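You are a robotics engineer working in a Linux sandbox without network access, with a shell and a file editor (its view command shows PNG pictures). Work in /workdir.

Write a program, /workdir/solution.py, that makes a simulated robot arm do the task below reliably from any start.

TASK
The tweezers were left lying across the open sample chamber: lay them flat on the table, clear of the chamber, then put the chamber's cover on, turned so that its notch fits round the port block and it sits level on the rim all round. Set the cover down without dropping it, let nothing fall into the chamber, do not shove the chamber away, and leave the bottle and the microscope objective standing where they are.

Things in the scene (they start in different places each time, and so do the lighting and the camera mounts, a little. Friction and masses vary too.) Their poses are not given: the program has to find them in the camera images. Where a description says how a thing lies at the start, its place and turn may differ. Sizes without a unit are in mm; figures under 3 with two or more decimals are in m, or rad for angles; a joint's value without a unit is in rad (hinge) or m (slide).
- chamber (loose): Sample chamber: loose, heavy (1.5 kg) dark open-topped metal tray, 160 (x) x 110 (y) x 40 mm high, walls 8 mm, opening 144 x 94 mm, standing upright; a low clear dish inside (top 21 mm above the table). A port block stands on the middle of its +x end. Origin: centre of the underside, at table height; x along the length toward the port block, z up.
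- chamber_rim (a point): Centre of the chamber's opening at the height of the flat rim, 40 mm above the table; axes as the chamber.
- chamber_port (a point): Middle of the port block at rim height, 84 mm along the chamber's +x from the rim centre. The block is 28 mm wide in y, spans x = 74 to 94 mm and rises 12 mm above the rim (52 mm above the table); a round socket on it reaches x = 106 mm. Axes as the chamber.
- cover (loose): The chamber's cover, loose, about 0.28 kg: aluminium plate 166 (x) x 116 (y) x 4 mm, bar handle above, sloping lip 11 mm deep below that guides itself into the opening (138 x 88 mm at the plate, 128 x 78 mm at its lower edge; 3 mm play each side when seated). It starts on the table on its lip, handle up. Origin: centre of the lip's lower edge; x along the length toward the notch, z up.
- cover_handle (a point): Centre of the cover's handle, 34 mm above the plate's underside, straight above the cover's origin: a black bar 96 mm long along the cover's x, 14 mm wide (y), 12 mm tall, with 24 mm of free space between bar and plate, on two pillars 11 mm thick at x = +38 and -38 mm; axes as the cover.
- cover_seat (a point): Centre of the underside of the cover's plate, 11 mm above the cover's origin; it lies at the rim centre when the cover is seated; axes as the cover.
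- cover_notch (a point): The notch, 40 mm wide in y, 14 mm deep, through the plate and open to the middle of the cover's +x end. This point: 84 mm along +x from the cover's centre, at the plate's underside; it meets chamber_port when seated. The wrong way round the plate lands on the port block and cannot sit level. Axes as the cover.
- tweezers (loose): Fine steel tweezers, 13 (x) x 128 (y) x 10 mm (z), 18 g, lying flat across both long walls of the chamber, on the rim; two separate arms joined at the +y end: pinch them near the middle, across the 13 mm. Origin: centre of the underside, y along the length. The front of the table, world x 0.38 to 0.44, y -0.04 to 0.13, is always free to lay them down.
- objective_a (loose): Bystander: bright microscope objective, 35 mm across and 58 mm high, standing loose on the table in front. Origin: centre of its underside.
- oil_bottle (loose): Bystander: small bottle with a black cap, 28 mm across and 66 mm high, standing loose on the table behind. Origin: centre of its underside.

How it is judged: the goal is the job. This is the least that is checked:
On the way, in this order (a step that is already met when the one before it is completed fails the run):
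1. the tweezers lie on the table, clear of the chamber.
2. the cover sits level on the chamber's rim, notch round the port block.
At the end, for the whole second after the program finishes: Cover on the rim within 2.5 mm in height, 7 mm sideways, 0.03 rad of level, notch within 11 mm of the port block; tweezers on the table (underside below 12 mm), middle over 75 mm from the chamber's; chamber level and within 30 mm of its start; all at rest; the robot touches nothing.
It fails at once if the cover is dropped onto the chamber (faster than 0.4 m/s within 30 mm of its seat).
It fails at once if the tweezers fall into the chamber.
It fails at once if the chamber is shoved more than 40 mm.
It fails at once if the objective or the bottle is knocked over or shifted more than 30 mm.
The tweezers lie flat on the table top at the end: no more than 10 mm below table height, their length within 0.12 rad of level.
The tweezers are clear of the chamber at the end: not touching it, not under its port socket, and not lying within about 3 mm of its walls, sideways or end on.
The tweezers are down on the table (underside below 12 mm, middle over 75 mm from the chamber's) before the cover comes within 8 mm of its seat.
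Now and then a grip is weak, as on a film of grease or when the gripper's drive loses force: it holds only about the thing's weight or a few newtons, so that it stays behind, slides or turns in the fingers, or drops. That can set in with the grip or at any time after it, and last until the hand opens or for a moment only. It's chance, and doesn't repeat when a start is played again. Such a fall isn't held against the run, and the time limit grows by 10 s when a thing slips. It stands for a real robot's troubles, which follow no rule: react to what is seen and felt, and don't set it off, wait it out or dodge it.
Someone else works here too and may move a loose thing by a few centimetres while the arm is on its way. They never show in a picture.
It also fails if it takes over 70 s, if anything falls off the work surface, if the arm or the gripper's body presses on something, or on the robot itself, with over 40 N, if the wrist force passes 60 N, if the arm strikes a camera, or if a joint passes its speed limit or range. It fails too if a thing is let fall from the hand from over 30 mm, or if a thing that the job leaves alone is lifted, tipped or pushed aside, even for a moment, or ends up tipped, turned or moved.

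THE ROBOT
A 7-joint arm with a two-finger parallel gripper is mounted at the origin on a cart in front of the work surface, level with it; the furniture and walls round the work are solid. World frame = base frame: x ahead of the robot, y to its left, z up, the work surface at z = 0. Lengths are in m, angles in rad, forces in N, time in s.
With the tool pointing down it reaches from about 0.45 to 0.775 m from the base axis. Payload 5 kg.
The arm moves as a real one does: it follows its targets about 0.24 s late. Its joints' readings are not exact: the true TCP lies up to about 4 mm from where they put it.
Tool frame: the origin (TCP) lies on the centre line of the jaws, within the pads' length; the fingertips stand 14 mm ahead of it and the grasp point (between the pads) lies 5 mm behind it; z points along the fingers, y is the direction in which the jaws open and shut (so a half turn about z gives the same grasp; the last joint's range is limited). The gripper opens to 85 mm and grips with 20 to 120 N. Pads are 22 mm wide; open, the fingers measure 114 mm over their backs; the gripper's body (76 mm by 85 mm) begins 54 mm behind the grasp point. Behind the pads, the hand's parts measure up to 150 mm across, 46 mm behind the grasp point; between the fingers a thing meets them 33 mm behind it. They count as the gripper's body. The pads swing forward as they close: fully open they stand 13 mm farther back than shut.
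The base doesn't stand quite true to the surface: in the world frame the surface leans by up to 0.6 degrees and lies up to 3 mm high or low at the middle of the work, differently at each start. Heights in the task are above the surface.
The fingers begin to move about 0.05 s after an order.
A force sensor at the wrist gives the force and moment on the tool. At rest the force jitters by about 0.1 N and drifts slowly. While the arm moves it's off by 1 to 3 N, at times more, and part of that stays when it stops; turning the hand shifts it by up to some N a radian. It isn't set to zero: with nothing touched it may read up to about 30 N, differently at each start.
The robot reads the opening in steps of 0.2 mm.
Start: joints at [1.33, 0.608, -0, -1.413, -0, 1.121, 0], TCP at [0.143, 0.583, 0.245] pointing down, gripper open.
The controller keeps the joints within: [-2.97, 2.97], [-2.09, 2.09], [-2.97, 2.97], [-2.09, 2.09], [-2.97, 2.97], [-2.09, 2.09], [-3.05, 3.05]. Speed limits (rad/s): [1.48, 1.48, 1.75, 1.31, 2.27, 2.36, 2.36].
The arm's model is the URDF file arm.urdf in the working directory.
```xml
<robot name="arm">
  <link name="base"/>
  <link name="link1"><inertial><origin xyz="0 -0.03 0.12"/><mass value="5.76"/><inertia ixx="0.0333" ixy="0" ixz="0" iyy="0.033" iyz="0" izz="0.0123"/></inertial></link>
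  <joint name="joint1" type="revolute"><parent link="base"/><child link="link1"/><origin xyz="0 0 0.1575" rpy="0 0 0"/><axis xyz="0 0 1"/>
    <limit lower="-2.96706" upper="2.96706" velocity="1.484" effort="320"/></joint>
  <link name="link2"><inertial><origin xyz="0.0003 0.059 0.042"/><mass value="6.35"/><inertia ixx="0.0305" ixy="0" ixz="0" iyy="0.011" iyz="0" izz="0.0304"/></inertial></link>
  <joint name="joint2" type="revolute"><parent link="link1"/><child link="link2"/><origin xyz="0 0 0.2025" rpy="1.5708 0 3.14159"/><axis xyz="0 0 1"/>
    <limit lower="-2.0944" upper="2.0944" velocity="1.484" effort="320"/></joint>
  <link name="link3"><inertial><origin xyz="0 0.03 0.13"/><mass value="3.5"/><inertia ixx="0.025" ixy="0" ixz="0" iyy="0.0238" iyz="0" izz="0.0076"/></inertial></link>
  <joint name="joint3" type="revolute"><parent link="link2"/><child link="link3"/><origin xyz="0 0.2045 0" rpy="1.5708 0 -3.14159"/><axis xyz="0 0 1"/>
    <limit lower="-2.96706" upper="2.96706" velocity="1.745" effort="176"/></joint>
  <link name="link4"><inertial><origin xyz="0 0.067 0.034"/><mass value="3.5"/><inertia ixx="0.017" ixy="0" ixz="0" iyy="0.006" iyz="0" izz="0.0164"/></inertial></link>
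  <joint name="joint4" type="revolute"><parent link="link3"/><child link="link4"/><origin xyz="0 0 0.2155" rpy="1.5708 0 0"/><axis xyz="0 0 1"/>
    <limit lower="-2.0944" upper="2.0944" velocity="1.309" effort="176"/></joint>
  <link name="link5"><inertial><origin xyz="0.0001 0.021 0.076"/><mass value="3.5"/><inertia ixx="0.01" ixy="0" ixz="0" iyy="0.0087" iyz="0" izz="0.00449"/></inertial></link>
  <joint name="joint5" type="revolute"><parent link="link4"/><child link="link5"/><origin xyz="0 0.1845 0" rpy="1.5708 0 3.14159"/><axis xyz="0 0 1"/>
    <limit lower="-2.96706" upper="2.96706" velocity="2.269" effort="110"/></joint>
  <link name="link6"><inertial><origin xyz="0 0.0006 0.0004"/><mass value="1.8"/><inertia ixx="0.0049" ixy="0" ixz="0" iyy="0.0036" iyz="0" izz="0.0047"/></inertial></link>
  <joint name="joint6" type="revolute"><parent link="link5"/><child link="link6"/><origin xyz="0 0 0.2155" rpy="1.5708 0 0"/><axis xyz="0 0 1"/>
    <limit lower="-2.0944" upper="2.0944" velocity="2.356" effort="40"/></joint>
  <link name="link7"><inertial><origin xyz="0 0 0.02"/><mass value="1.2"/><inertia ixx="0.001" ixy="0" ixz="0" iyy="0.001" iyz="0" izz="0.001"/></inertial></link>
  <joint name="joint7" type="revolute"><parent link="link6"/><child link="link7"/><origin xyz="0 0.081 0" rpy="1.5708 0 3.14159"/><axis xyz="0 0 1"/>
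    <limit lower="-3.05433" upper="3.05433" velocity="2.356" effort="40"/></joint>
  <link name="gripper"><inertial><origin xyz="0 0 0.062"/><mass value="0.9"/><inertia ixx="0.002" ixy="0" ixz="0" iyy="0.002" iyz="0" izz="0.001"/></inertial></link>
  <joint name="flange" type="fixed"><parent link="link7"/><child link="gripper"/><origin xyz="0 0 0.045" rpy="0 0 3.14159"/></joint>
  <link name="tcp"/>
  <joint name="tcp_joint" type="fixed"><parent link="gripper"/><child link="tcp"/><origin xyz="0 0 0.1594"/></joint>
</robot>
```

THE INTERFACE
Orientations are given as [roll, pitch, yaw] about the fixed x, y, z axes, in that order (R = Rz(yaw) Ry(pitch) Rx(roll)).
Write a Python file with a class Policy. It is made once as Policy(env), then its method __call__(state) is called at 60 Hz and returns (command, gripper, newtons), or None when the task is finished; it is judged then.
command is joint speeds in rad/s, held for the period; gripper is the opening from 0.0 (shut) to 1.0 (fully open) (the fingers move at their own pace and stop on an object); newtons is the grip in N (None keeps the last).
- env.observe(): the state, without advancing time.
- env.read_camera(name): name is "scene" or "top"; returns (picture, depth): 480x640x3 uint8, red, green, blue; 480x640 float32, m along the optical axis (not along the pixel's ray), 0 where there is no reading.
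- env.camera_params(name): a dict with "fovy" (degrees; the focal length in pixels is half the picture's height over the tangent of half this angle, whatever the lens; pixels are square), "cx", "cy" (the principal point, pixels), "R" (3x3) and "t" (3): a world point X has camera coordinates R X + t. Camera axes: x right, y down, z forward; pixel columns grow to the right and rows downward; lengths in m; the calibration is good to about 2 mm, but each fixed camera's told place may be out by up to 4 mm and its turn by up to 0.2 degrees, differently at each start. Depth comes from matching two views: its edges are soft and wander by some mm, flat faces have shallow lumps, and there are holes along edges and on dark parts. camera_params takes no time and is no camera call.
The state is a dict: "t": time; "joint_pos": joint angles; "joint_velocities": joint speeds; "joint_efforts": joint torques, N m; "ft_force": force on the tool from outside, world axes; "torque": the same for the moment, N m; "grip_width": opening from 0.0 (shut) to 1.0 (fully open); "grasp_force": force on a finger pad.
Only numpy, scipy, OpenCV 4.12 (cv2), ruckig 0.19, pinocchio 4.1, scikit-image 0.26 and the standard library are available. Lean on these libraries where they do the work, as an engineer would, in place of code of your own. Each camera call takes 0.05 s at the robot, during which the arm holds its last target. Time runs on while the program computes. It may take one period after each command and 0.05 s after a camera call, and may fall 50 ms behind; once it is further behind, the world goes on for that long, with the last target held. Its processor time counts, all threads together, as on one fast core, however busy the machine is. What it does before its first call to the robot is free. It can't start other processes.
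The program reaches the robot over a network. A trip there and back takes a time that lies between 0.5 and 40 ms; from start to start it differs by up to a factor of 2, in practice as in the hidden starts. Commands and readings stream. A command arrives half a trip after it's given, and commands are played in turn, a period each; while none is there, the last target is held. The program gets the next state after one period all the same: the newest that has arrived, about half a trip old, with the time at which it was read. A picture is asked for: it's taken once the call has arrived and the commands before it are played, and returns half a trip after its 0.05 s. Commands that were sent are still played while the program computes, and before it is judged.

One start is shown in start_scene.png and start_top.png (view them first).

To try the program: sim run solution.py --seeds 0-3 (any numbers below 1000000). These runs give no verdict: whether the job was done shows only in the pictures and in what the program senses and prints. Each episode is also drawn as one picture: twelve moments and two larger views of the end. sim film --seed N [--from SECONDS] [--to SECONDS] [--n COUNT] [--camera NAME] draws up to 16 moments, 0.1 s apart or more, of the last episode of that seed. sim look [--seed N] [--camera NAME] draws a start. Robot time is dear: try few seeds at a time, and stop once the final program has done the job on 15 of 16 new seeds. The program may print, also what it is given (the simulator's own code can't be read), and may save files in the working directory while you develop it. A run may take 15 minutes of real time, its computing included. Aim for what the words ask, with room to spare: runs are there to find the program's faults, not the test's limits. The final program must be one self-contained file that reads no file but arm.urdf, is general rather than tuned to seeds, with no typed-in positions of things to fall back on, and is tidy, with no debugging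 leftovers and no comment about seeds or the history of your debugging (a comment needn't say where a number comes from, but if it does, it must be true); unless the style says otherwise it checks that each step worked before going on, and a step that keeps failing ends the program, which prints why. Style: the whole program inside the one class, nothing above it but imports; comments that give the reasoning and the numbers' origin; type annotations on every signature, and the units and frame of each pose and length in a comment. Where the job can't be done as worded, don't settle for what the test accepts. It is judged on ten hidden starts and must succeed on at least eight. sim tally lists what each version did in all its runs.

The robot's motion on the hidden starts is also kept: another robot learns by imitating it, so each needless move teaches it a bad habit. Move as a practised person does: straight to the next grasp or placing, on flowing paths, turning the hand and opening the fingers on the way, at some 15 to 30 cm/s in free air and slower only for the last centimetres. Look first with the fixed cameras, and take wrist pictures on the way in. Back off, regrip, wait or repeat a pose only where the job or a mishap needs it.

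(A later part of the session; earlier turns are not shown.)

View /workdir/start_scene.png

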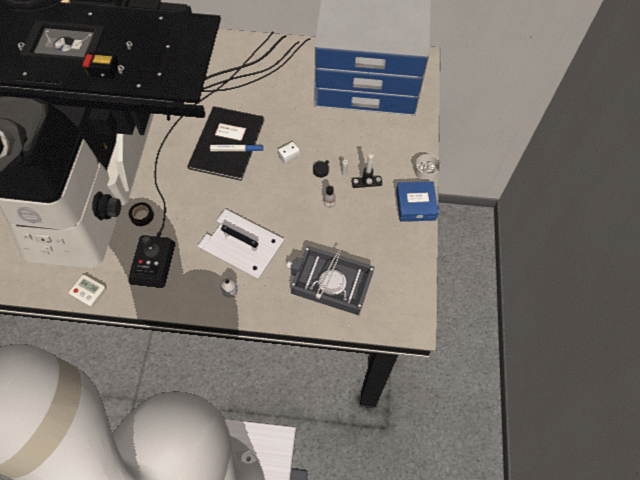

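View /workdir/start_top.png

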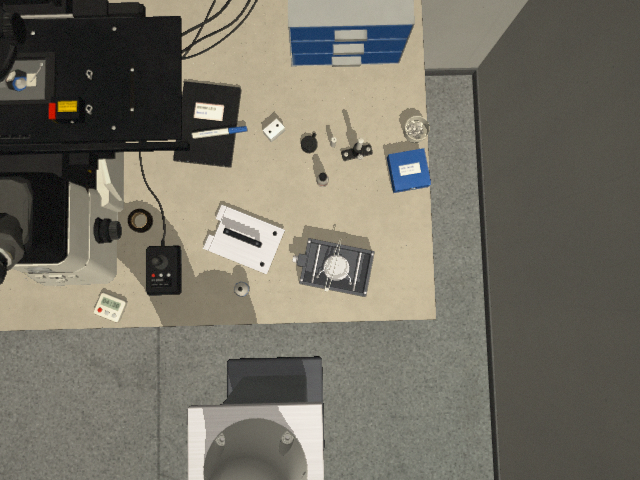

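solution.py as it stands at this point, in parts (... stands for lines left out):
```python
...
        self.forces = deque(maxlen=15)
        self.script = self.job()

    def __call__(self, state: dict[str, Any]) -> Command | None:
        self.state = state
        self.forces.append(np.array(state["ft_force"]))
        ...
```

```bash
cd /workdir; cat > solution.py <<'E'
from collections import deque
from collections.abc import Callable, Generator, Sequence
from itertools import product
from typing import Any, NamedTuple

import cv2
import numpy as np
import pinocchio as pin
import ruckig
from scipy.spatial.transform import Rotation


class Policy:
    """Takes the tweezers off the sample chamber, lays them on the table and seats the cover.

    Lengths are in m, angles in rad, forces in N and times in s unless a comment says mm.
    A pose is [x, y, z, roll, pitch, yaw], in the world frame unless a comment names another.
    The pose of a thing is that of its origin. The pose of the hand is that of the TCP with z
    pointing back up the fingers, so a hand that points down has no roll or pitch; its yaw is
    not wrapped, because the last joint cannot go all the way round.

    Depth is too lumpy to place anything by, so it only finds things roughly; their poses come
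    from fitting their outlines to the colour pictures. The cameras and the joints can each be
    out by more than the cover's 3 mm of play, so the held cover is lined up with the chamber
    within one picture, where those errors cancel. Heights are finally found by touch.
    """

    Command = tuple[np.ndarray, float, float]  # joint speeds (rad/s), opening (0 to 1), grip (N)
    Steps = Generator[Command, None, Any]  # a piece of the job, one command per period
    Model = Callable[[np.ndarray], np.ndarray]  # eye (m, thing's frame) -> probes, see edge()

    class Mishap(Exception):
        """A step did not work; the message says how that showed."""

    class View(NamedTuple):
        light: np.ndarray  # brightness, 1 for the bare table, NaN where something is in the way
        projection: np.ndarray  # 3x4, world (m) to pixels
        eye: np.ndarray  # the camera's place (m, world)

    class Fit(NamedTuple):
        pose: np.ndarray  # of the thing (world)
        score: float  # evidence summed over the probes, to compare poses by
        quality: float  # mean contrast of the probes in sight, -1 to 1
        seen: float  # share of the probes in sight

    class Stroke(NamedTuple):
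        start: float  # on the command clock (s)
        progress: ruckig.Trajectory  # from 0 to 1
        shift: np.ndarray  # change of the hand's pose (world)

    # From the task (m).
    PERIOD = 1 / 60  # s
    FULL_OPENING = 0.085
    FINGERTIP = 0.014  # ahead of the TCP
    RIM = 0.040  # above the chamber's origin
    SEATED = np.array([0, 0, 0.029, 0, 0, 0])  # cover in the chamber's frame: rim less 11 mm of lip
    # Hand in the cover's frame: the grasp point, 5 mm behind the TCP, on the bar 45 mm up.
    COVER_GRASP = np.array([0, 0, 0.040, 0, 0, 0])
    # Hand in the tweezers' frame: jaws across them, a little toward the heavier joined end,
    # fingertips 1 mm below the underside so that both reach the table almost together.
    TWEEZERS_GRASP = np.array([0, 0.003, 0.013, 0, 0, np.pi / 2])
    # In the strip that is always free (m, world), toward its far side, where joint 4 has room.
    LAY_DOWN = np.array([0.422, 0.050])

    # TCP heights (m, world) that keep the load 15 mm or more above the 66 mm bottle.
    TRAVEL = 0.100
    HOVER = 0.122  # for the cover, which hangs 40 mm below the TCP, and for looking under the hand
    # TCP place (m, world) well inside the microscope, which begins near x = 0.44 for y > 0.3.
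    # The way in leads through it, and from it the arm hides little of the bench.
    LOOKOUT = np.array([0.35, 0.23, 0.20])
    SPEED = 0.28  # m/s in free air
    GRIP = 25.0  # N: nine times the cover's weight, yet it can level itself between the pads
    ELBOW = -0.45  # joint 3 over the bench: swings the elbow 8 cm out of the scene camera's sight line
    WRIST_RANGE = 2.95  # joint 7, 0.1 rad inside its stop
    ATTEMPTS = 4

    BENCH = np.array([[0.33, -0.48], [0.78, 0.24]])  # corners of the searched area (m, world)
    MIDDLE = BENCH.mean(0)
    CELL = 0.004  # of the bench map (m)
    # Fit qualities. In practice pictures the chamber and the cover fit with about 0.4 to 0.7,
    # the tweezers, whose arms are thinner than a pixel, with about 0.25 to 0.45.
    GOOD = 0.33
    FAINT = 0.17

    def __init__(self, env: Any) -> None:
        cv2.setNumThreads(1)
        self.env = env
        self.arm = pin.buildModelFromUrdf("arm.urdf")
        self.arm_data = self.arm.createData()
        self.tcp_frame = self.arm.getFrameId("tcp")
        self.stencils = {thing: self.draw_stencils(thing) for thing in ("chamber", "cover")}
        self.lenses, self.rays, self.eyes, self.exposure = {}, {}, {}, {}
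        for camera in ("top", "scene"):
            self.load_camera(camera, env.camera_params(camera))
        self.plane = np.zeros(3)  # the table: slope in x, slope in y, height at MIDDLE (m, world)
        self.chamber = self.cover = self.tweezers = np.zeros(6)  # poses, set by survey()

        self.state = env.observe()
        self.joints = np.array(self.state["joint_pos"], float)  # the controller's target
        self.goal = np.zeros(6)  # where the hand will be once all strokes are done
        self.goal = self.hand()
        self.strokes: list[Policy.Stroke] = []
        self.clock = 0.0  # counts commands, so the time a picture takes does not skip any path
        self.opening = self.FULL_OPENING  # ordered (m)
        self.holding = False
        self.picked_at = self.goal  # hand pose at the latest grasp
        self.lost_at = self.goal  # hand pose at the latest mishap
        self.lift: deque[float] = deque(maxlen=15)  # upward wrist force over the last 0.25 s
        self.script = self.job()

    def __call__(self, state: dict[str, Any]) -> Command | None:
        self.state = state
        self.lift.append(state["ft_force"][2])
        try:
            return next(self.script, None)
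        except self.Mishap as mishap:
            print(f"Giving up: {mishap}.")
            return None

    # ------------------------------------------------------------------ the job

    def job(self) -> Steps:
        self.survey()
        yaw = self.nearest(self.compose(self.tweezers, self.TWEEZERS_GRASP))[5]
        self.stroke([*self.LOOKOUT, 0, 0, (self.goal[5] + yaw) / 2])
        yield from self.finish(0.46)  # its braking time, so the next stroke takes over at speed
        yield from self.persist(self.clear_tweezers, self.relocate_tweezers)
        yield from self.persist(self.fit_cover, self.relocate_cover)
        print("Done: the tweezers are on the table and the cover is seated.")

    def persist(self, step: Callable[[], Steps], relocate: Callable[[], Steps]) -> Steps:
        """Does a step. After a mishap, relocate finds the thing and says if it is in place anyway."""
        for attempt in range(1, self.ATTEMPTS + 1):
            try:
                if attempt == 1 or not (yield from relocate()):
                    yield from step()
                return
            except self.Mishap as mishap:
                print(f"Attempt {attempt} at {self.state['t']:.1f} s: {mishap}.")
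                self.lost_at = self.hand()
                self.goal, self.strokes = self.target(), []
                yield from self.put_back()
        raise self.Mishap(f"{step.__name__} failed {self.ATTEMPTS} times")

    def clear_tweezers(self) -> Steps:
        # 16 mm to spare each side, and the fingers' backs stay inside the chamber's end walls.
        self.opening = 0.045
        self.travel(self.nearest(self.compose(self.tweezers, self.TWEEZERS_GRASP)), self.HOVER)
        yield from self.finish(0.15)
        self.follow_tweezers(self.look("scene"))
        yield from self.grasp(self.nearest(self.compose(self.tweezers, self.TWEEZERS_GRASP)), "tweezers")

        yield from self.rise(self.TRAVEL)
        height = self.table(self.LAY_DOWN) + self.TWEEZERS_GRASP[2]
        spot = self.nearest(np.array([*self.LAY_DOWN, height, 0, 0, np.pi / 2]))  # lengthwise in the strip
        self.travel(spot, self.TRAVEL)
        yield from self.finish(0.3)
        # Table and TCP heights are out by up to 3 and 4 mm. Fingertips on the table are all but
        # rigid and the arm takes 0.1 s to react, so the touch is slow and light.
        gap = yield from self.lower(spot, 0.008, 0.006, 1.2)
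        for _ in range(4):
            if gap is None or gap < 0.010:
                break
            # Tweezers that turned in the fingers land on one end: drawing them along lays them flat.
            along = np.array([0, np.copysign(0.012, self.LAY_DOWN[1] - self.goal[1] + 1e-3), 0, 0, 0, 0])
            spot = spot + along
            self.stroke(self.goal + along, 0.05)
            yield from self.finish()
            gap = yield from self.lower(spot, gap, 0.012, 3.0)
        if gap is None or gap >= 0.010:
            raise self.Mishap("the tweezers did not come down on the table")
        yield from self.release(0.025)

    def fit_cover(self) -> Steps:
        yield from self.rise(self.TRAVEL)
        self.opening = 0.060  # 23 mm to spare each side of the bar
        self.travel(self.plan_cover()[0], self.TRAVEL)
        yield from self.finish(0.15)
        view = self.look("scene")
        self.cover = self.follow(view, self.cover_model, self.cover, self.GOOD)
        self.chamber = self.follow(self.hide_cover(view, self.cover), self.chamber_model, self.chamber, self.GOOD)
        grasp, seat = self.plan_cover()
        yield from self.grasp(grasp, "cover")

        # The pads square the bar to the hand, so only the cover's place in the hand is in doubt.
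        held = self.relative(grasp, self.cover)
        yield from self.rise(self.HOVER + self.cover[2] - self.table(self.cover))
        self.travel(seat, self.goal[2])
        yield from self.arrive(0.002)
        view = self.look("scene")
        cover = self.find_held_cover(view, self.compose(self.hand(), held))
        yield from self.seat_cover(view, cover)
        yield from self.release(0.045)

        yield from self.rise(self.HOVER + 0.01)
        yield from self.arrive(0.005)
        seated = self.compose(self.chamber, self.SEATED)
        fit = self.fit([self.look("scene")], self.cover_model, seated, x=(20, 4), y=(20, 4), yaw=(0.15, 0.05))
        if fit.quality < self.GOOD or not self.is_seated(fit.pose):
            raise self.Mishap("the cover does not lie square on the chamber")

    def seat_cover(self, view: View, cover: np.ndarray) -> Steps:
        """Lowers the held cover, seen at the given pose in the view, until it sits on the rim."""
        for _ in range(3):
            self.chamber = self.follow(self.hide_cover(view, cover), self.chamber_model, self.chamber, self.GOOD)
            seated = self.compose(self.chamber, self.SEATED)
            seat = self.compose(seated, self.relative(cover, self.hand()))
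            # The sideways correction has to be over before the lip, 11 mm deep, gets to the rim.
            self.stroke([*seat[:2], self.goal[2], *seat[3:]], 0.15)
            yield from self.finish(0.3 if self.goal[2] - seat[2] > 0.03 else 0.0)
            gap = yield from self.lower(seat, 0.014, 0.010, 4.0)
            if gap is not None and gap < 0.003:
                return
            # No firm touch at the expected height: either the cover slid in the fingers and is
            # down all the same, or it stands on the rim or on the port block, up to 12 mm high.
            view = self.look("scene")
            if self.is_seated(self.find_held_cover(view, seated).copy()):
                return
            cover = self.find_held_cover(view, seated + [0, 0, 0.006, 0, 0, 0])
            self.stroke(self.goal + [0, 0, 0.003, 0, 0, 0])
            yield from self.finish(0.1)
        raise self.Mishap("the cover does not go down onto the rim")

    def is_seated(self, cover: np.ndarray) -> bool:
        """Seated, the cover is within 3 mm and 0.05 rad; the rest of the margin is for the fit."""
        error = self.relative(self.compose(self.chamber, self.SEATED), cover)
        return bool(np.all(abs(error) < [0.005, 0.005, 0.005, 0.06, 0.06, 0.07]))

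    def plan_cover(self) -> tuple[np.ndarray, np.ndarray]:
        """Hand poses to grasp and to seat the cover, with the least turning that joint 7 allows."""
        grasps = self.half_turns(self.compose(self.cover, self.COVER_GRASP))
        seats = self.half_turns(self.compose(self.compose(self.chamber, self.SEATED), self.COVER_GRASP))
        turning = abs(grasps[:, 5] - self.goal[5])[:, None] + abs(seats[:, 5] - grasps[:, 5, None])
        cost = turning + self.wrist_cost(grasps)[:, None] + self.wrist_cost(seats)
        # An odd number of half turns between the two would put the notch at the wrong end.
        cost[np.indices(cost.shape).sum(0) % 2 == 1] = np.inf
        first, second = np.unravel_index(np.argmin(cost), cost.shape)
        return grasps[first], seats[second]

    # ------------------------------------------------------------------ after a mishap

    def put_back(self) -> Steps:
        """Sets anything still held down where it came from, feeling for it from 2 cm up."""
        if self.holding:
            try:
                yield from self.rise(self.HOVER)
                self.travel(self.picked_at, self.goal[2])
                yield from self.finish()
                yield from self.lower(self.picked_at, 0.02, 0.010, 3.0)
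            except self.Mishap as mishap:
                print(f"While putting it back: {mishap}.")
                self.lost_at = self.hand()
            yield from self.release(0.045)

    def left_behind(self) -> bool:
        """Whether the thing got away during the lift, and so should lie much as it did."""
        left = np.linalg.norm(self.lost_at[:2] - self.picked_at[:2]) < 0.01
        self.picked_at = np.full(6, np.inf)
        return bool(left)

    def step_aside(self) -> Steps:
        """Clears both cameras' sight of the bench, finds the chamber again, returns the views."""
        yield from self.rise(self.HOVER)
        self.travel(self.nearest(np.array([*self.LOOKOUT, 0, 0, self.goal[5]])), self.LOOKOUT[2])
        yield from self.arrive(0.02)
        views = [self.look(camera) for camera in self.eyes]
        return views

    def relocate_tweezers(self) -> Steps:
        """Finds the tweezers again; returns whether they already lie flat and clear of everything."""
        if self.left_behind():
            yield from self.rise(self.HOVER)
            return False
        views = yield from self.step_aside()
        self.chamber = self.follow(views[0], self.chamber_model, self.chamber, self.GOOD)
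        self.cover = self.follow(views[0], self.cover_model, self.cover, self.GOOD)
        views = [self.fine_lines(view) for view in views]
        # They fall close to below the hand, onto the table, the cover's plate (15 mm) or the rim.
        fits = []
        for height in (0.0, 0.015, self.RIM):
            guess = np.array([*self.lost_at[:2], self.table(self.lost_at) + height, 0, 0, self.lost_at[5] + np.pi / 2])
            for turn in (0, np.pi):
                fits.append(self.fit(views, self.tweezers_model, guess + [0, 0, 0, 0, 0, turn], x=(75, 3), y=(75, 5), yaw=(0.72, 0.08)))
        best = max(fits, key=self.score_of)
        if best.quality < self.FAINT:
            raise self.Mishap("the tweezers are nowhere to be seen")
        self.tweezers = best.pose
        ends = [self.compose(self.tweezers, [0, y, 0, 0, 0, 0]) for y in np.linspace(-0.064, 0.064, 9)]
        # Half sizes of the chamber with its socket, or the cover, plus 15 mm.
        return all(np.any(abs(self.relative(thing, end)[:2]) > [0.121, 0.073]) for thing in (self.chamber, self.cover) for end in ends)

    def relocate_cover(self) -> Steps:
        """Finds the cover again, tilted or not; returns whether it is seated."""
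        if self.left_behind():
            return False
        views = yield from self.step_aside()
        guess = np.array([*self.lost_at[:2], self.table(self.lost_at) + 0.015, 0, 0, self.lost_at[5]])
        # From above, height and tilt hardly show, so that view goes first and both then settle them.
        rough = max((self.fit(views[:1], self.cover_model, guess + [0, 0, 0, 0, 0, turn], x=(80, 4), y=(80, 4), yaw=(0.72, 0.06)) for turn in (0, np.pi)), key=self.score_of)
        fit = self.fit(views, self.cover_model, rough.pose, x=(12, 4), y=(12, 4), z=(30, 6), roll=(0.4, 0.1), pitch=(0.3, 0.1), yaw=(0.05, 0.05))
        if fit.quality < self.GOOD:
            raise self.Mishap("the cover is nowhere to be seen")
        self.cover = fit.pose
        if np.all(abs(self.cover[3:5]) < 0.05) and self.cover[2] - self.table(self.cover) < 0.008:
            self.cover[2:5] = self.table(self.cover), 0, 0
        self.chamber = self.follow(self.hide_cover(views[1], self.cover), self.chamber_model, self.chamber, self.GOOD)
        return self.is_seated(self.cover)

    # ------------------------------------------------------------------ hand

    def width(self) -> float:
        """Between the pads (m)."""
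        return self.state["grip_width"] * self.FULL_OPENING

    def grasp(self, pose: np.ndarray, name: str) -> Steps:
        """Goes down to a hand pose and closes on the thing there."""
        self.stroke([*pose[:2], self.goal[2], *pose[3:]])
        yield from self.finish(0.3)
        self.stroke(pose, 0.16)
        while self.strokes or self.distance() > 0.005:  # the rest is covered while the fingers close
            if self.push() > 8.0:
                self.halt()
                raise self.Mishap(f"the fingers struck something on the way to the {name}")
            yield self.tick()
        self.opening, self.picked_at = 0.0, pose
        widths = deque([np.inf], maxlen=5)
        for _ in range(60):
            yield self.tick()
            widths.append(self.width())
            if widths[-1] < 0.020 and np.ptp(widths) < 0.0003:
                break
        # Squeezed, the tweezers read about 10.5 mm and the cover's bar 13 mm.
        if not 0.006 < self.width() < 0.017:
            self.opening = 0.045
            raise self.Mishap(f"the fingers closed to {1000 * self.width():.0f} mm instead of on the {name}")
        self.holding = True

    def release(self, opening: float) -> Steps:
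        """Opens the fingers to the given width (m) and waits until they are free of the thing."""
        self.holding, self.opening = False, opening
        for _ in range(40):
            if self.width() > 0.020:
                return
            yield self.tick()

    def push(self) -> float:
        """How much the upward force has just grown (N). Comparing it with 0.2 s ago takes out
        the sensor's offset, its drift and the weight of the load."""
        return self.lift[-1] - float(np.mean(list(self.lift)[:4]))

    def lower(self, pose: np.ndarray, doubt: float, creep: float, touch: float) -> Steps:
        """Goes down toward a hand pose, the last `doubt` (m) at `creep` (m/s), until the force
        rises by `touch` (N). Returns how far above the pose it stopped (m), None without a touch."""
        up = np.array([0, 0, 1, 0, 0, 0])
        if self.goal[2] > pose[2] + doubt:
            self.stroke(pose + doubt * up, 0.18)
        creeping = False
        while not creeping or self.strokes:
            if not creeping and self.remaining() < 0.03:
                self.stroke(pose - 0.007 * up, creep)
                creeping = True
            height = self.hand()[2] - pose[2]
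            if self.push() > (touch if height < doubt + 0.002 else 8.0):  # moving fast, it errs by some N
                self.halt()
                yield from self.pause(0.1)
                return height
            yield self.tick()
        return None

    # ------------------------------------------------------------------ motion

    def stroke(self, pose: Sequence[float], speed: float = SPEED) -> None:
        """Starts a straight jerk-limited move of the goal to a hand pose, at up to `speed` (m/s).
        Strokes that overlap in time add up, which rounds the corner between them."""
        shift = np.asarray(pose, float) - self.goal
        # A radian counts as 0.2 m: the hand turns at 1.4 rad/s at most, joint 7 may do 2.36.
        length = max(np.linalg.norm(shift[:3]), 0.2 * np.linalg.norm(shift[3:]), 1e-6)
        order, progress = ruckig.InputParameter(1), ruckig.Trajectory(1)
        order.current_position, order.target_position = [0.0], [1.0]
        order.max_velocity = [speed / length]
        order.max_acceleration, order.max_jerk = [0.9 / length], [6.0 / length]
        ruckig.Ruckig(1).calculate(order, progress)
        self.strokes.append(self.Stroke(self.clock, progress, shift))
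        self.goal = self.goal + shift

    def travel(self, pose: np.ndarray, height: float) -> None:
        """Starts the move to above a hand pose, at a TCP height (m, world)."""
        self.stroke([*pose[:2], height, *pose[3:]])

    def rise(self, height: float) -> Steps:
        """Goes straight up to a TCP height (m, world); returns early enough to flow into a traverse."""
        if self.goal[2] < height:
            self.travel(self.goal, height)
            yield from self.finish(0.28)

    def remaining(self) -> float:
        """Time until the last stroke ends (s)."""
        return max((s.start + s.progress.duration - self.clock for s in self.strokes), default=0.0)

    def distance(self) -> float:
        """From the TCP to the goal (m), a radian counting as the cover's 0.1 m half diagonal."""
        return float(np.linalg.norm((self.hand() - self.goal) * [1, 1, 1, 0.1, 0.1, 0.1]))

    def finish(self, lead: float = 0.0) -> Steps:
        """Plays the strokes until `lead` (s) before their end."""
        while self.remaining() > lead:
            yield self.tick()

    def arrive(self, tolerance: float) -> Steps:
        """Plays the strokes and lets the lagging arm come within `tolerance` (m) of the goal."""
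        yield from self.finish()
        for _ in range(90):
            if self.distance() < tolerance:
                return
            yield self.tick()
        raise self.Mishap("the arm does not reach its goal")

    def pause(self, seconds: float) -> Steps:
        for _ in range(round(seconds / self.PERIOD)):
            yield self.tick()

    def halt(self) -> None:
        """Stops on contact: the target runs ahead of the arm, so it is pulled back to the arm."""
        self.goal, self.strokes = self.hand(), []

    def target(self) -> np.ndarray:
        """The hand pose that the strokes have got to."""
        done = [(s.progress.at_time(self.clock - s.start)[0][0], s.shift) for s in self.strokes]
        return self.goal - sum((1 - share) * shift for share, shift in done)

    def tick(self) -> Command:
        """One period along the strokes, watching the grip."""
        if self.holding and self.width() < 0.003:
            self.holding, self.opening = False, 0.045
            raise self.Mishap("the load slipped out of the fingers")
        self.clock += self.PERIOD
        self.strokes = [s for s in self.strokes if s.start + s.progress.duration > self.clock]
        pose = self.target()
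        joints = self.solve(pose, 2, self.elbow(pose))
        if abs(joints[6]) > self.WRIST_RANGE:  # the elbow supplies the turn that joint 7 lacks
            joints = self.solve(pose, 6, np.copysign(self.WRIST_RANGE, joints[6]))
        joints = np.clip(joints, self.arm.lowerPositionLimit + 0.015, self.arm.upperPositionLimit - 0.015)
        speeds = (joints - self.joints) / self.PERIOD
        speeds /= max(1.0, np.max(abs(speeds) / (0.85 * self.arm.velocityLimit)))
        self.joints += speeds * self.PERIOD
        return speeds, self.opening / self.FULL_OPENING, self.GRIP

    # ------------------------------------------------------------------ kinematics

    def hand(self) -> np.ndarray:
        """The hand's pose by the joints' readings."""
        pin.framesForwardKinematics(self.arm, self.arm_data, np.asarray(self.state["joint_pos"], float))
        tcp = self.arm_data.oMf[self.tcp_frame]
        return self.unwind(np.r_[tcp.translation, pin.rpy.matrixToRpy(tcp.rotation * [1, -1, -1])])

    def elbow(self, pose: np.ndarray) -> float:
        """Joint 3 for a hand pose: it swings in gently once the arm is passing the microscope."""
        share = np.clip((0.9 - np.arctan2(pose[1], pose[0])) / 0.75, 0, 1)
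        return self.ELBOW * share**2 * (3 - 2 * share)

    def solve(self, pose: np.ndarray, fixed: int, angle: float, rounds: int = 3) -> np.ndarray:
        """Joints for a hand pose by Newton's method, with the spare freedom taken up by fixing one."""
        rotation = pin.rpy.rpyToMatrix(pose[3:]) * [1, -1, -1]
        joints, free = self.joints.copy(), np.arange(7) != fixed
        joints[fixed] = angle
        for _ in range(rounds):
            jacobian = pin.computeFrameJacobian(self.arm, self.arm_data, joints, self.tcp_frame, pin.LOCAL_WORLD_ALIGNED)
            tcp = pin.updateFramePlacement(self.arm, self.arm_data, self.tcp_frame)
            error = np.r_[pose[:3] - tcp.translation, pin.log3(rotation @ tcp.rotation.T)]
            step = np.linalg.solve(jacobian[:, free], error)
            joints[free] += step / max(1.0, np.max(abs(step)) / 0.3)  # short steps keep the posture
        return joints

    def half_turns(self, pose: np.ndarray) -> np.ndarray:
        """The hand poses that give the same grasp, a whole number of half turns apart."""
        return np.array([[*pose[:3], *pose[3:5] * (-1) ** k, pose[5] + k * np.pi] for k in range(-3, 4)])

    def wrist_cost(self, poses: np.ndarray) -> np.ndarray:
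        """Penalty (rad) for hand poses at one place that take joint 7 near or past its range."""
        yaw = self.target()[5]
        reference = self.solve(np.array([*poses[0, :3], 0, 0, yaw]), 2, self.elbow(poses[0]), 15)[6]
        return 100 * np.maximum(abs(reference + yaw - poses[:, 5]) - self.WRIST_RANGE + 0.05, 0)

    def nearest(self, pose: np.ndarray) -> np.ndarray:
        """Of the equivalent hand poses, the one within range that needs the least turning."""
        poses = self.half_turns(pose)
        return poses[np.argmin(abs(poses[:, 5] - self.goal[5]) + self.wrist_cost(poses))]

    def unwind(self, pose: np.ndarray) -> np.ndarray:
        """The same pose with its yaw within half a turn of the goal's."""
        return pose - [0, 0, 0, 0, 0, 2 * np.pi * round((pose[5] - self.goal[5]) / (2 * np.pi))]

    @staticmethod
    def placement(pose: Sequence[float]) -> pin.SE3:
        pose = np.asarray(pose, float)
        return pin.SE3(pin.rpy.rpyToMatrix(pose[3:]), pose[:3])

    def compose(self, frame: np.ndarray, local: Sequence[float]) -> np.ndarray:
        """The world pose of a pose given in another pose's frame."""
        placed = self.placement(frame) * self.placement(local)
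        return self.unwind(np.r_[placed.translation, pin.rpy.matrixToRpy(placed.rotation)])

    def relative(self, frame: np.ndarray, pose: np.ndarray) -> np.ndarray:
        """A world pose in another pose's frame."""
        local = self.placement(frame).actInv(self.placement(pose))
        return np.r_[local.translation, pin.rpy.matrixToRpy(local.rotation)]

    # ------------------------------------------------------------------ cameras

    def load_camera(self, camera: str, params: dict[str, Any]) -> None:
        focal = 240 / np.tan(np.radians(params["fovy"]) / 2)
        rotation = np.array(params["R"])
        self.lenses[camera] = np.array([[focal, 0, params["cx"]], [0, focal, params["cy"]], [0, 0, 1]]) @ rotation
        self.eyes[camera] = -rotation.T @ np.array(params["t"])
        rows, columns = np.mgrid[:480, :640]
        pixels = np.stack([columns, rows, np.ones_like(rows)], -1)
        # Each pixel's ray (world axes), scaled to unit depth.
        self.rays[camera] = (pixels @ np.linalg.inv(self.lenses[camera]).T).astype(np.float32)

    def look(self, camera: str) -> View:
        """Takes a picture and blanks out the robot."""
        view = self.develop(camera, *self.env.read_camera(camera))
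        self.state = self.env.observe()
        # The black gripper gives poor depth, so it is blanked by its known size.
        half = self.width() / 2 + 0.015
        view = self.hide(view, self.hand(), (-0.013, -half, -0.005), (0.013, half, 0.04))
        return self.hide(view, self.hand(), (-0.02, -0.06, 0.04), (0.02, 0.06, 0.10))

    def develop(self, camera: str, picture: np.ndarray, depth: np.ndarray) -> View:
        """Only blue is kept: that is where the grey cover differs most from the beige table."""
        light = cv2.GaussianBlur(picture[..., 2].astype(np.float32), (3, 3), 0.6) / self.exposure[camera]
        arm = (depth > 0) & (self.eyes[camera][2] + depth * self.rays[camera][..., 2] > 0.17)
        light[cv2.dilate(arm.astype(np.uint8), np.ones((5, 5), np.uint8)) > 0] = np.nan
        lens, eye = self.lenses[camera], self.eyes[camera]
        return self.View(light, np.c_[lens, -lens @ eye], eye)

    def hide(self, view: View, pose: np.ndarray, low: Sequence[float], high: Sequence[float]) -> View:
        """Blanks out a box given by two corners (m) in a pose's frame."""
        corners = np.array([[*corner, 1] for corner in product(*zip(low, high))])
        pixels = corners @ (view.projection @ self.placement(pose).homogeneous).T
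        hull = cv2.convexHull(np.rint(pixels[:, :2] / pixels[:, 2:]).astype(np.int32))
        return view._replace(light=cv2.fillConvexPoly(view.light.copy(), hull, np.nan))

    def hide_cover(self, view: View, cover: np.ndarray) -> View:
        """Blanks out the cover's plate with 3 mm to spare."""
        return self.hide(view, cover, (-0.086, -0.061, 0.008), (0.086, 0.061, 0.016))

    def fine_lines(self, view: View) -> View:
        """Keeps only thin bright things, less the chamber's two rails, which look like tweezers."""
        ground = cv2.morphologyEx(np.nan_to_num(view.light), cv2.MORPH_OPEN, np.ones((7, 7), np.uint8))
        view = view._replace(light=view.light - ground)
        for x in (-0.05, 0.05):
            view = self.hide(view, self.chamber, (x - 0.002, -0.045, 0.018), (x + 0.002, 0.045, 0.02))
        return view

    def table(self, place: np.ndarray) -> np.ndarray:
        """Height of the table under one or more places (m, world)."""
        return (place[..., :2] - self.MIDDLE) @ self.plane[:2] + self.plane[2]

    # ------------------------------------------------------------------ finding things

    def survey(self) -> None:
        """Finds the table, the chamber, the cover and the tweezers with both cameras."""
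        shots = {camera: self.env.read_camera(camera) for camera in self.eyes}
        bench = self.map_bench(shots)
        top, scene = (self.develop(camera, *shots[camera]) for camera in ("top", "scene"))
        pairs = []
        for thing, model in (("chamber", self.chamber_model), ("cover", self.cover_model)):
            rough = self.match_stencils(bench, thing)
            ways = [self.fit([top], model, rough + [0, 0, 0, 0, 0, turn], x=(16, 4), y=(16, 4), yaw=(0.15, 0.05)) for turn in (0, np.pi)]
            ways = [(way, self.fit([scene], model, way.pose, x=(12, 4), y=(12, 4), yaw=(0, 0.02))) for way in ways]
            above, aslant = ways[np.argmax([a.score + b.score for a, b in ways])]
            if min(above.quality, aslant.quality) < self.GOOD:
                raise self.Mishap(f"the {thing} is not to be seen")
            pairs.append([above.pose, aslant.pose])
        # The two calibrations disagree by some mm. Meeting halfway halves the error and lets
        # later pictures from either camera be compared with these poses.
        pairs = np.array(pairs)
        gap = (pairs[:, 1, :3] - pairs[:, 0, :3]).mean(0)
        self.eyes["top"] += gap / 2
        self.eyes["scene"] -= gap / 2
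        self.chamber, self.cover = pairs.mean(1)
        views = [self.fine_lines(self.develop(camera, *shot)) for camera, shot in shots.items()]
        across = [self.compose(self.chamber, [0, 0, self.RIM, 0, 0, turn]) for turn in (0, np.pi)]
        best = max((self.fit(views, self.tweezers_model, guess, x=(50, 2.5), y=(16, 4), yaw=(0.4, 0.05)) for guess in across), key=self.score_of)
        if best.quality < self.FAINT:
            raise self.Mishap("no tweezers are to be seen across the chamber")
        self.tweezers = best.pose

    def map_bench(self, shots: dict[str, tuple[np.ndarray, np.ndarray]]) -> np.ndarray:
        """Measures the table's plane and brightness. Returns a plan of the bench whose three layers
        say, from -1 to 1, whether a cell is raised (over 7 mm), tall (over 26 mm) and dark."""
        shape = np.rint((self.BENCH[1] - self.BENCH[0]) / self.CELL).astype(int) + 1
        planes, cells, layers = [], [], []
        for camera, (picture, depth) in shots.items():
            x, y, z = (self.rays[camera][..., axis] * depth + np.float32(self.eyes[camera][axis]) for axis in range(3))
            (near, right), (far, left) = self.BENCH
            keep = (x > near) & (x < far) & (y > right) & (y < left) & (z < 0.11)
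            places, z, blue = np.c_[x[keep], y[keep]], z[keep], picture[..., 2][keep]
            design = np.c_[places - self.MIDDLE, np.ones(len(z))]
            bare = abs(z) < 0.02
            for _ in range(4):
                plane = np.linalg.lstsq(design[bare][::7], z[bare][::7], rcond=None)[0]
                height = z - design @ plane
                bare = abs(height) < 0.007
            planes.append(plane)
            self.exposure[camera] = float(np.median(blue[bare]))
            cells.append(np.rint((places - self.BENCH[0]) / self.CELL).astype(int) @ [shape[1], 1])
            darkness = 0.65 - blue / self.exposure[camera]
            layers.append(np.clip([(height - 0.007) / 0.005, (height - 0.026) / 0.006, darkness / 0.15], -1, 1))
        # Each camera's depth is off by up to about 9 mm, the table by only 3, so the measured
        # height is mostly distrusted; the slope is trusted more.
        self.plane = np.mean(planes, 0) * [0.85, 0.85, 0.25]
        cells, layers = np.concatenate(cells), np.concatenate(layers, 1)
        count = np.maximum(np.bincount(cells, minlength=shape.prod()), 1)
        means = [np.bincount(cells, layer, shape.prod()) / count for layer in layers]
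        return np.stack(means, -1).reshape(*shape, 3).astype(np.float32)

    def draw_stencils(self, thing: str) -> list[tuple[float, np.ndarray]]:
        """How the chamber or the cover looks on the bench map, for yaws over half a turn."""
        columns, rows = np.meshgrid(*[np.arange(-26, 27) * self.CELL] * 2)
        stencils = []
        for yaw in np.arange(20) * np.pi / 20:
            x = abs(rows * np.cos(yaw) + columns * np.sin(yaw))  # m, thing's frame
            y = abs(columns * np.cos(yaw) - rows * np.sin(yaw))
            outside = np.maximum(x - 0.081, y - 0.056)  # both are about 162 by 112 mm
            body, surround = 1.0 * (outside < -0.002), 1.0 * ((outside > 0.006) & (outside < 0.018))
            # Small telling parts are weighted up so that they count beside the large areas.
            if thing == "chamber":
                rim, floor, dish = (outside < 0) & (outside > -0.009), outside < -0.016, np.hypot(x, y) < 0.031
                layers = [body - surround, 2 * rim - 0.5 * floor - surround, body - 2 * dish - surround]
            else:
                handle = (x < 0.048) & (y < 0.007)
                layers = [body - 2 * surround, 5 * handle - 0.5 * body, 6 * handle - body]
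            stencils.append((yaw, np.stack(layers, -1).astype(np.float32)))
        return stencils

    def match_stencils(self, bench: np.ndarray, thing: str) -> np.ndarray:
        """The thing's rough pose, either way round."""
        matches = []
        for yaw, stencil in self.stencils[thing]:
            _, score, _, corner = cv2.minMaxLoc(cv2.matchTemplate(bench, stencil, cv2.TM_CCORR))
            matches.append((score, yaw, corner[1] + len(stencil) // 2, corner[0] + len(stencil) // 2))
        _, yaw, *cell = max(matches)
        place = self.BENCH[0] + np.array(cell) * self.CELL
        return np.array([*place, self.table(place), 0, 0, yaw])

    def follow(self, view: View, model: Model, last: np.ndarray, quality: float) -> np.ndarray:
        """The pose of a thing that someone may have moved by a few cm. The hand hides part of it,
        so the last pose, found with a clear view, stands unless another is plainly better."""
        here = self.fit([view], model, last, x=(1, 1), y=(1, 1), yaw=(0.01, 0.01))
        there = self.fit([view], model, last, x=(56, 3.5), y=(56, 3.5), yaw=(0.36, 0.06))
        if there.quality > quality and there.seen > 0.15 and there.score > here.score + 6:
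            return there.pose
        if here.seen > 0.4 and here.quality < 0.6 * quality:
            raise self.Mishap("something is no longer where it was seen")
        return last

    def follow_tweezers(self, view: View) -> None:
        """Updates the chamber's pose and the tweezers', which ride on it."""
        on_chamber = self.relative(self.chamber, self.tweezers)
        self.chamber = self.follow(view, self.chamber_model, self.chamber, self.GOOD)
        if on_chamber[2] > self.RIM / 2:
            self.tweezers = self.compose(self.chamber, on_chamber)
        self.tweezers = self.follow(self.fine_lines(view), self.tweezers_model, self.tweezers, self.FAINT)

    def find_held_cover(self, view: View, expected: np.ndarray) -> np.ndarray:
        """The held cover's pose. Between the pads it can only slide along the bar or pitch."""
        level = self.fit([view], self.cover_model, expected, x=(32, 4), y=(16, 4))
        tilted = self.fit([view], self.cover_model, level.pose, x=(16, 4), y=(8, 4), pitch=(0.48, 0.06))
        best = tilted if tilted.score > level.score + 4 else level
        if best.quality < self.GOOD:
            raise self.Mishap("the cover is not to be seen in the hand")
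        return best.pose

    @staticmethod
    def score_of(fit: Fit) -> float:
        return fit.score

    def fit(self, views: Sequence[View], model: Model, guess: np.ndarray, **search: tuple[float, float]) -> Fit:
        """Searches a grid round a pose, then four ever finer ones round the best so far. Each keyword
        frees one axis as (reach, step): x and y along the thing's heading and z in mm, angles in rad."""
        spans = np.array([search.get(axis, (0, 0)) for axis in ("x", "y", "z", "roll", "pitch", "yaw")])
        reach, step = spans.T * [0.001, 0.001, 0.001, 1, 1, 1]
        heading = pin.utils.rotate("z", guess[5])
        probes = [model(self.placement(guess).actInv(view.eye)) for view in views]
        pose = guess
        for _ in range(5):
            axes = [np.arange(-round(r / s), round(r / s) + 1) * s if s else [0.0] for r, s in zip(reach, step)]
            offsets = np.stack(np.meshgrid(*axes), -1).reshape(-1, 6)
            poses = pose + np.c_[offsets[:, :3] @ heading.T, offsets[:, 3:]]
            frames = np.tile(np.eye(4), (len(poses), 1, 1))
            frames[:, :3, :3], frames[:, :3, 3] = Rotation.from_euler("xyz", poses[:, 3:]).as_matrix(), poses[:, :3]
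            scores = np.zeros(len(poses))
            for (view, pairs), first in product(zip(views, probes), range(0, len(poses), 256)):
                # A probe in sight that finds nothing counts against a pose; a hidden one is neutral.
                evidence = self.contrasts(view, pairs, frames[first:first + 256]) - 0.12
                scores[first:first + 256] += cv2.patchNaNs(evidence, 0).sum(1)
            best = np.argmax(scores)
            pose, reach, step = poses[best], step, step / 2
        final = np.concatenate([self.contrasts(view, pairs, frames[[best]])[0] for view, pairs in zip(views, probes)])
        seen = np.isfinite(final)
        return self.Fit(pose, float(scores[best]), float(final[seen].sum() / max(seen.sum(), 1)), float(seen.mean()))

    @staticmethod
    def contrasts(view: View, probes: np.ndarray, frames: np.ndarray) -> np.ndarray:
        """For each 4x4 frame (thing to world) and probe, how much brighter the probe's first point is
        than its second. That is squashed to -1..1, so a few strong edges cannot outvote the rest."""
        count = len(probes)
        points = np.c_[np.concatenate([probes[:, 0], probes[:, 1]]), np.ones(2 * count)].T.astype(np.float32)
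        u, v, w = (view.projection @ frames).transpose(1, 0, 2).astype(np.float32) @ points
        light = cv2.remap(view.light, u / w, v / w, cv2.INTER_LINEAR, borderValue=np.nan)
        step = light[:, :count] - light[:, count:]
        return step / (abs(step) + 0.2)

    # ------------------------------------------------------------------ how things look
    # Sizes below are in mm in each thing's own frame. Outlines are from the task; the holes, screws,
    # rails, clip posts, dish and the tweezers' arms were measured in rectified practice pictures.

    @staticmethod
    def edge(corners: Sequence[Sequence[float]], z: float, spacing: float, left: float = 2.5, right: float = 2.5) -> np.ndarray:
        """Probes along a polyline that is brighter to its left. A probe is two points (m, thing's frame),
        here `left` and `right` of the line, of which the first should be the brighter."""
        corners, probes = np.array(corners, float), []
        for start, run in zip(corners, np.diff(corners, axis=0)):
            length = np.linalg.norm(run)
            count = max(1, round(length / spacing))
            points = np.c_[start + np.outer((np.arange(count) + 0.5) / count, run), np.full(count, z)]
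            normal = np.array([-run[1], run[0], 0]) / length
            probes.append(np.stack([points + left * normal, points - right * normal], 1))
        return np.concatenate(probes) / 1000

    def line(self, corners: Sequence[Sequence[float]], z: float, spacing: float, side: float) -> np.ndarray:
        """Probes for a thin line that is brighter than what lies `side` away on either hand."""
        return np.concatenate([self.edge(corners, z, spacing, 0, offset) for offset in (side, -side)])

    @staticmethod
    def spot(centre: Sequence[float], radius: float, count: int) -> np.ndarray:
        """Probes for a spot that is brighter than a ring round it."""
        angles = (np.arange(count) + 0.5) * 2 * np.pi / count
        ring = centre + radius * np.c_[np.cos(angles), np.sin(angles), np.zeros(count)]
        return np.stack([np.tile(centre, (count, 1)), ring], 1) / 1000

    def cover_model(self, eye: np.ndarray) -> np.ndarray:
        """Bright notched plate, black bar, two dark holes at the far end from the notch."""
        plate = [(-83, -58), (83, -58), (83, -20), (69, -20), (69, 20), (83, 20), (83, 58), (-83, 58), (-83, -58)]
        bar = [(-48, -7), (-48, 7), (48, 7), (48, -7), (-48, -7)]
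        holes = [self.spot((-63.5, y, 15.5), 8.5, 8)[:, ::-1] for y in (-40, 40)]
        return np.concatenate([self.edge(plate, 15, 8), self.edge(bar, 49, 10, 3, 3), *holes])

    def chamber_model(self, eye: np.ndarray) -> np.ndarray:
        """Dark silhouette as seen from the eye, with the bright fittings on and in it."""
        probes = [self.spot((x, y, 40.5), 4.5, 4) for x in (-76, 76) for y in (-46, 46)]  # screws
        probes += [self.line([(x, -42), (x, 42)], 19, 14, 5) for x in (-50, 50)]  # rails
        probes += [self.spot((x, 30.5, 14), 6, 4) for x in (-40, 40)]  # clip posts
        probes.append(self.edge([(31 * np.cos(a), 31 * np.sin(a)) for a in np.linspace(0, 2 * np.pi, 15)], 16, 14, 3, 3))  # dish
        # The port block is darker than the table off the other end, which tells the ends apart.
        probes.append(np.array([[(-110, y, 52), (88, y, 52)] for y in range(-9, 10, 3)]) / 1000)
        walls = [[(-80, 55), (80, 55)], [(80, 55), (80, 20)], [(80, -20), (80, -55)], [(80, -55), (-80, -55)], [(-80, -55), (-80, 55)]]
        for wall in walls:
            side = self.edge(wall, 40, 7)
            # A wall that faces the eye is as dark as the rim, so the silhouette runs along its foot.
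            probes.append(side * [1, 1, 0] if self.faces(side, eye) else side)
        for wall in ([(82, 14), (94, 14)], [(94, 14), (94, -14)], [(94, -14), (82, -14)]):  # port block
            side = self.edge(wall, 52, 4)
            if not self.faces(side, eye):
                probes.append(side)
        return np.concatenate(probes)

    @staticmethod
    def faces(side: np.ndarray, eye: np.ndarray) -> bool:
        """Whether the eye is on the bright side of a straight row of probes."""
        return bool((eye - side[0, 0]) @ (side[0, 0] - side[0, 1]) > 0)

    def tweezers_model(self, eye: np.ndarray) -> np.ndarray:
        """Two bright arms that bow out from the block where they are joined."""
        arms = [self.line([(s * 4, 54), (s * 5.6, 15), (s * 5.2, -12), (s * 2.2, -58)], 8, 5, 4.5) for s in (-1, 1)]
        return np.concatenate([*arms, self.spot((0, 60, 10), 9, 10)])
E
sed -i 's/self.find_held_cover(view, seated).copy()/self.find_held_cover(view, seated)/' solution.py
cat > off.py <<'E'
from v import *
import time,solution
np.set_printoptions(precision=4,suppress=True,linewidth=200)
class Env:
    def __init__(s,d): s.d=d
    def camera_params(s,c): return s.d[c+'_p']
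    def read_camera(s,c): return s.d[c][0]
    def observe(s): return dict(joint_pos=np.array([1.33,.608,0,-1.413,0,1.121,0]),t=0,grip_width=1.)
class P(solution.Policy):
    quiet=False
    def fit(s,views,model,*a,**k):
        t=time.process_time();f=super().fit(views,model,*a,**k)
        if not s.quiet: print('   ',model.__name__,len(views),f.pose,round(f.score,1),round(f.quality,2),round(f.seen,2),'%.0fms'%(1e3*(time.process_time()-t)))
        return f
if __name__=='__main__':
  for d in D:
    p=P(Env(d));t=time.process_time();p.survey();print(time.process_time()-t,p.plan_cover())
E
OMP_NUM_THREADS=1 OPENBLAS_NUM_THREADS=1 python off.py | grep -v "_model 1"
python - <<'E'
s=open('/workdir/dbg.txt').read()
s=s.replace("""if len(s.env.shots) > 2: print('%.2f' % s.state['t'], model.__name__, f.pose, 'd', f.pose - a[0], 'q%.2f s%.2f' % (f.quality, f.seen))""",
"""if len(s.env.shots) > 2: print('%.2f' % s.state['t'], model.__name__[:5], 'd', ((f.pose - a[0])*1e3).round().astype(int), 'S%.0f q%.2f s%.2f' % (f.score, f.quality, f.seen), end='' if k['x'][0] == 1 else '\\n')""")
s=s.replace("    def __call__","""    def lower(s, *a):
        r = yield from super().lower(*a); print('%.2f lower gap' % s.state['t'], r and round(r*1e3, 1)); return r
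    def __call__""")
open('/workdir/dbg.txt','w').write(s)
E
cat solution.py dbg.txt > dev.py; sim run dev.py --seeds 0-3
```

```text
    tweezers_model 2 [ 0.5911 -0.2462  0.0389  0.      0.      1.5473] 46.7 0.36 1.0 33ms
    tweezers_model 2 [ 0.5786 -0.246   0.0389  0.      0.     -1.6006] 41.3 0.33 1.0 31ms
0.24399951399999997 (array([ 0.5893, -0.0328,  0.0394,  0.    , -0.    ,  0.05  ]), array([ 0.5932, -0.2266,  0.0679,  0.    , -0.    ,  1.6316]))
    tweezers_model 2 [ 0.6223 -0.0788  0.0418  0.      0.     -0.194 ] 38.7 0.32 1.0 33ms
    tweezers_model 2 [ 0.6245 -0.0677  0.0418  0.      0.      2.9508] 31.6 0.28 1.0 31ms
0.25421955800000007 (array([ 0.4389, -0.1707,  0.0401,  0.    ,  0.    , -1.5627]), array([ 0.6156, -0.0785,  0.0708,  0.    ,  0.    , -0.1502]))
    tweezers_model 2 [ 0.5449 -0.2782  0.0399  0.      0.      1.0039] 37.9 0.31 1.0 34ms
    tweezers_model 2 [ 0.5412 -0.2761  0.0399  0.      0.      4.1455] 28.8 0.27 1.0 33ms
0.2527629680000001 (array([ 0.5997,  0.081 ,  0.0407, -0.    , -0.    ,  0.6848]), array([ 0.5537, -0.2656,  0.0689, -0.    ,  0.    , -2.1002]))
    tweezers_model 2 [ 0.5837 -0.0696  0.0406  0.      0.      0.4029] 42.7 0.35 0.93 31ms
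    tweezers_model 2 [ 0.5831 -0.0679  0.0406  0.      0.      3.5476] 34.2 0.31 0.92 27ms
0.24092663199999986 (array([ 0.5368, -0.3004,  0.0397,  0.    , -0.    ,  1.2854]), array([ 0.5685, -0.0797,  0.0696,  0.    , -0.    ,  0.2498]))
    tweezers_model 2 [ 0.4771 -0.3455  0.0378  0.      0.      0.0383] 32.5 0.29 0.96 31ms
    tweezers_model 2 [ 0.4771 -0.3385  0.0378  0.      0.      3.1799] 24.3 0.25 0.96 29ms
0.23911528199999998 (array([ 0.5977, -0.0199,  0.0406, -0.    , -0.    ,  1.0596]), array([ 0.4575, -0.3498,  0.0668, -0.    ,  0.    , -3.0501]))
    tweezers_model 2 [ 0.602  -0.0406  0.0412  0.      0.      0.2812] 20.7 0.23 1.0 29ms
    tweezers_model 2 [ 0.5978 -0.0247  0.0412  0.      0.      3.4385] 17.6 0.21 1.0 30ms
0.24999386600000006 (array([ 0.5184, -0.3177,  0.041 ,  0.    , -0.    ,  1.2385]), array([ 0.6111, -0.0289,  0.0702,  0.    , -0.    ,  0.55  ]))
    tweezers_model 2 [ 0.5785 -0.033   0.0405  0.      0.      0.1658] 25.0 0.25 1.0 27ms
    tweezers_model 2 [ 0.5769 -0.0203  0.0405  0.      0.      3.3293] 24.0 0.24 1.0 31ms
0.23914596300000035 (array([ 0.498 , -0.3202,  0.0413, -0.    ,  0.    , -1.0271]), array([ 0.5771, -0.0394,  0.0695, -0.    ,  0.    , -2.9289]))
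    tweezers_model 2 [ 0.4722 -0.1593  0.0388  0.      0.      0.6291] 33.8 0.29 1.0 30ms
    tweezers_model 2 [ 0.4687 -0.1541  0.0388  0.      0.      3.7707] 23.5 0.24 1.0 32ms
0.25930693000000016 (array([ 0.5966,  0.0526,  0.0415,  0.    , -0.    ,  0.43  ]), array([ 0.4715, -0.1568,  0.0678,  0.    , -0.    ,  0.7635]))
seed 0: ran (19.14 s, 0.44 s of it while the program computed)
  peaks (forces smoothed over 0.04 s; joint_speed as a share of its limit): {'wrist_N': 43.03, 'joint_speed': 0.73}
  printed:
    /workdir/data/r1329176.pkl
    3.62 chamb d [ 0  1  0  0  0 -6] S41 q0.44 s0.823.62 chamb d [ 0  1  0  0  0 -4] S41 q0.44 s0.82
    3.62 tweez d [-1 -2  0  0  0  3] S12 q0.31 s0.633.62 tweez d [  6   2   0   0   0 131] S6 q0.35 s0.28
    8.25 lower gap 3.3
    10.63 cover d [ 0  0  0  0  0 -1] S30 q0.47 s0.7610.63 cover d [0 0 0 0 0 0] S30 q0.46 s0.76
    10.63 chamb d [  0  -1   0   0   0 -16] S39 q0.56 s0.5810.63 chamb d [  0  -1   0   0   0 -15] S39 q0.56 s0.58
    14.30 cover d [0 0 0 0 0 0] S30 q0.59 s0.56
    14.30 cover d [ 0  0  0  0 -4  0] S30 q0.59 s0.56
    14.30 chamb d [1 2 0 0 0 2] S10 q0.47 s0.1814.30 chamb d [1 2 0 0 0 4] S10 q0.47 s0.18
    16.69 lower gap 0.4
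    17.82 cover d [  0   0   0   0   0 -12] S40 q0.63 s0.69
    Done: the tweezers are on the table and the cover is seated.
seed 1: ran (20.37 s, 0.48 s of it while the program computed)
  peaks (forces smoothed over 0.04 s; joint_speed as a share of its limit): {'wrist_N': 18.41, 'joint_speed': 0.72}
  printed:
    /workdir/data/r1339196.pkl
    4.15 chamb d [ 2  0  0  0  0 -5] S48 q0.52 s0.794.15 chamb d [ 2  0  0  0  0 -4] S48 q0.52 s0.79
    4.15 tweez d [ -1   0   0   0   0 -28] S19 q0.42 s0.624.15 tweez d [  0   0   0   0   0 -30] S18 q0.42 s0.62
    9.39 lower gap 2.8
    11.56 cover d [0 0 0 0 0 1] S33 q0.56 s0.6611.56 cover d [0 0 0 0 0 0] S33 q0.56 s0.66
    11.56 chamb d [0 0 0 0 0 0] S63 q0.54 s1.0011.56 chamb d [0 0 0 0 0 0] S63 q0.54 s1.00
    15.52 cover d [1 2 0 0 0 0] S42 q0.56 s0.85
    15.52 cover d [0 0 0 0 8 0] S42 q0.56 s0.85
    15.52 chamb d [ 2 -1  0  0  0 -7] S18 q0.46 s0.3415.52 chamb d [ 2 10  0  0  0 -8] S16 q0.37 s0.43
    17.88 lower gap 0.9
    19.00 cover d [ 0  0  0  0  0 -3] S48 q0.62 s0.85
    Done: the tweezers are on the table and the cover is seated.
seed 2: ran (20.81 s, 0.34 s of it while the program computed)
  peaks (forces smoothed over 0.04 s; joint_speed as a share of its limit): {'wrist_N': 27.68, 'joint_speed': 0.58}; upsets: ['cover was moved 19 mm at 10.1 s']
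  printed:
    /workdir/data/r1352439.pkl
    3.73 chamb d [0 0 0 0 0 1] S64 q0.61 s0.873.73 chamb d [0 0 0 0 0 0] S64 q0.61 s0.87
    3.73 tweez d [  0   1   0   0   0 -18] S8 q0.24 s0.693.73 tweez d [  0   1   0   0   0 -15] S8 q0.24 s0.69
    8.53 lower gap 3.0
    11.82 cover d [-3 -3  0  0  0 15] S-5 q0.07 s0.8511.82 cover d [16 -9  0  0  0 -4] S47 q0.65 s0.79
    11.82 chamb d [  2   1   0   0   0 -15] S7 q0.74 s0.0811.82 chamb d [  7  22   0   0   0 -75] S9 q0.67 s0.11
    15.84 cover d [6 3 0 0 0 0] S42 q0.73 s0.62
    15.84 cover d [  1   0   0   0 -19   0] S42 q0.73 s0.62
    15.84 chamb d [0 1 0 0 0 1] S27 q0.59 s0.3815.84 chamb d [0 1 0 0 0 0] S27 q0.59 s0.38
    18.36 lower gap -1.1
    19.49 cover d [ 0  0  0  0  0 -3] S50 q0.74 s0.71
    Done: the tweezers are on the table and the cover is seated.
seed 3: stopped at 70.00 s: out of time (70.0 s, 2.05 s of it while the program computed)
  peaks (forces smoothed over 0.04 s; joint_speed as a share of its limit): {'wrist_N': 27.01, 'joint_speed': 0.85}; upsets: ['cover was moved 25 mm at 2.6 s']
  printed:
    /workdir/data/r1347080.pkl
    4.17 chamb d [ 0  0  0  0  0 11] S48 q0.56 s0.724.17 chamb d [ 0  0  0  0  0 11] S48 q0.56 s0.72
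    4.17 tweez d [  2   2   0   0   0 -25] S5 q0.21 s0.504.17 tweez d [ -4  -5   0   0   0 -68] S10 q0.27 s0.69
    9.35 lower gap 3.3
    11.07 cover d [  2   1   0   0   0 -15] S-6 q-0.00 s0.4711.07 cover d [-14  20   0   0   0  -7] S17 q0.40 s0.54
    11.07 chamb d [ 0  0  0  0  0 -1] S82 q0.67 s1.0011.07 chamb d [0 0 0 0 0 0] S82 q0.67 s1.00
    16.57 cover d [ 2 -2  0  0  0  0] S17 q0.32 s0.76
    16.57 cover d [  0   0   0   0 -11   0] S18 q0.32 s0.76
    Attempt 1 at 16.6 s: the cover is not to be seen in the hand.
    22.58 lower gap 0.2
    26.09 cover d [ 24 -46   0   0   0  75] S5 q0.16 s1.00
    26.09 cover d [-28 -20   0   0   0  11] S7 q0.18 s1.00
    26.09 cover d [  6   1 -23 138 156  25] S13 q0.18 s1.00
    Attempt 2 at 26.1 s: the cover is nowhere to be seen.
    27.06 cover d [  18   67    0    0    0 -499] S2 q0.17 s0.45
    27.06 cover d [   7  113    0    0    0 -742] S4 q0.22 s0.31
    27.06 cover d [ -12   12  -34 -325  256  -28] S9 q0.35 s0.17
    27.06 chamb d [0 0 0 0 0 2] S83 q0.67 s1.0027.06 chamb d [0 0 0 0 0 0] S83 q0.67 s1.00
    28.93 cover d [  0  -3   0   0   0 -14] S-3 q0.06 s0.4328.93 cover d [-16  62   0   0   0  71] S6 q0.35 s0.23
    28.93 chamb d [0 0 0 0 0 0] S82 q0.67 s1.0028.93 chamb d [0 0 0 0 0 0] S82 q0.67 s1.00
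seed 0 drawn, picture: /workdir/pics/film_15_0.png
seed 1 drawn, picture: /workdir/pics/film_15_1.png
seed 2 drawn, picture: /workdir/pics/film_15_2.png
seed 3 drawn, picture: /workdir/pics/film_15_3.png
4 run
```

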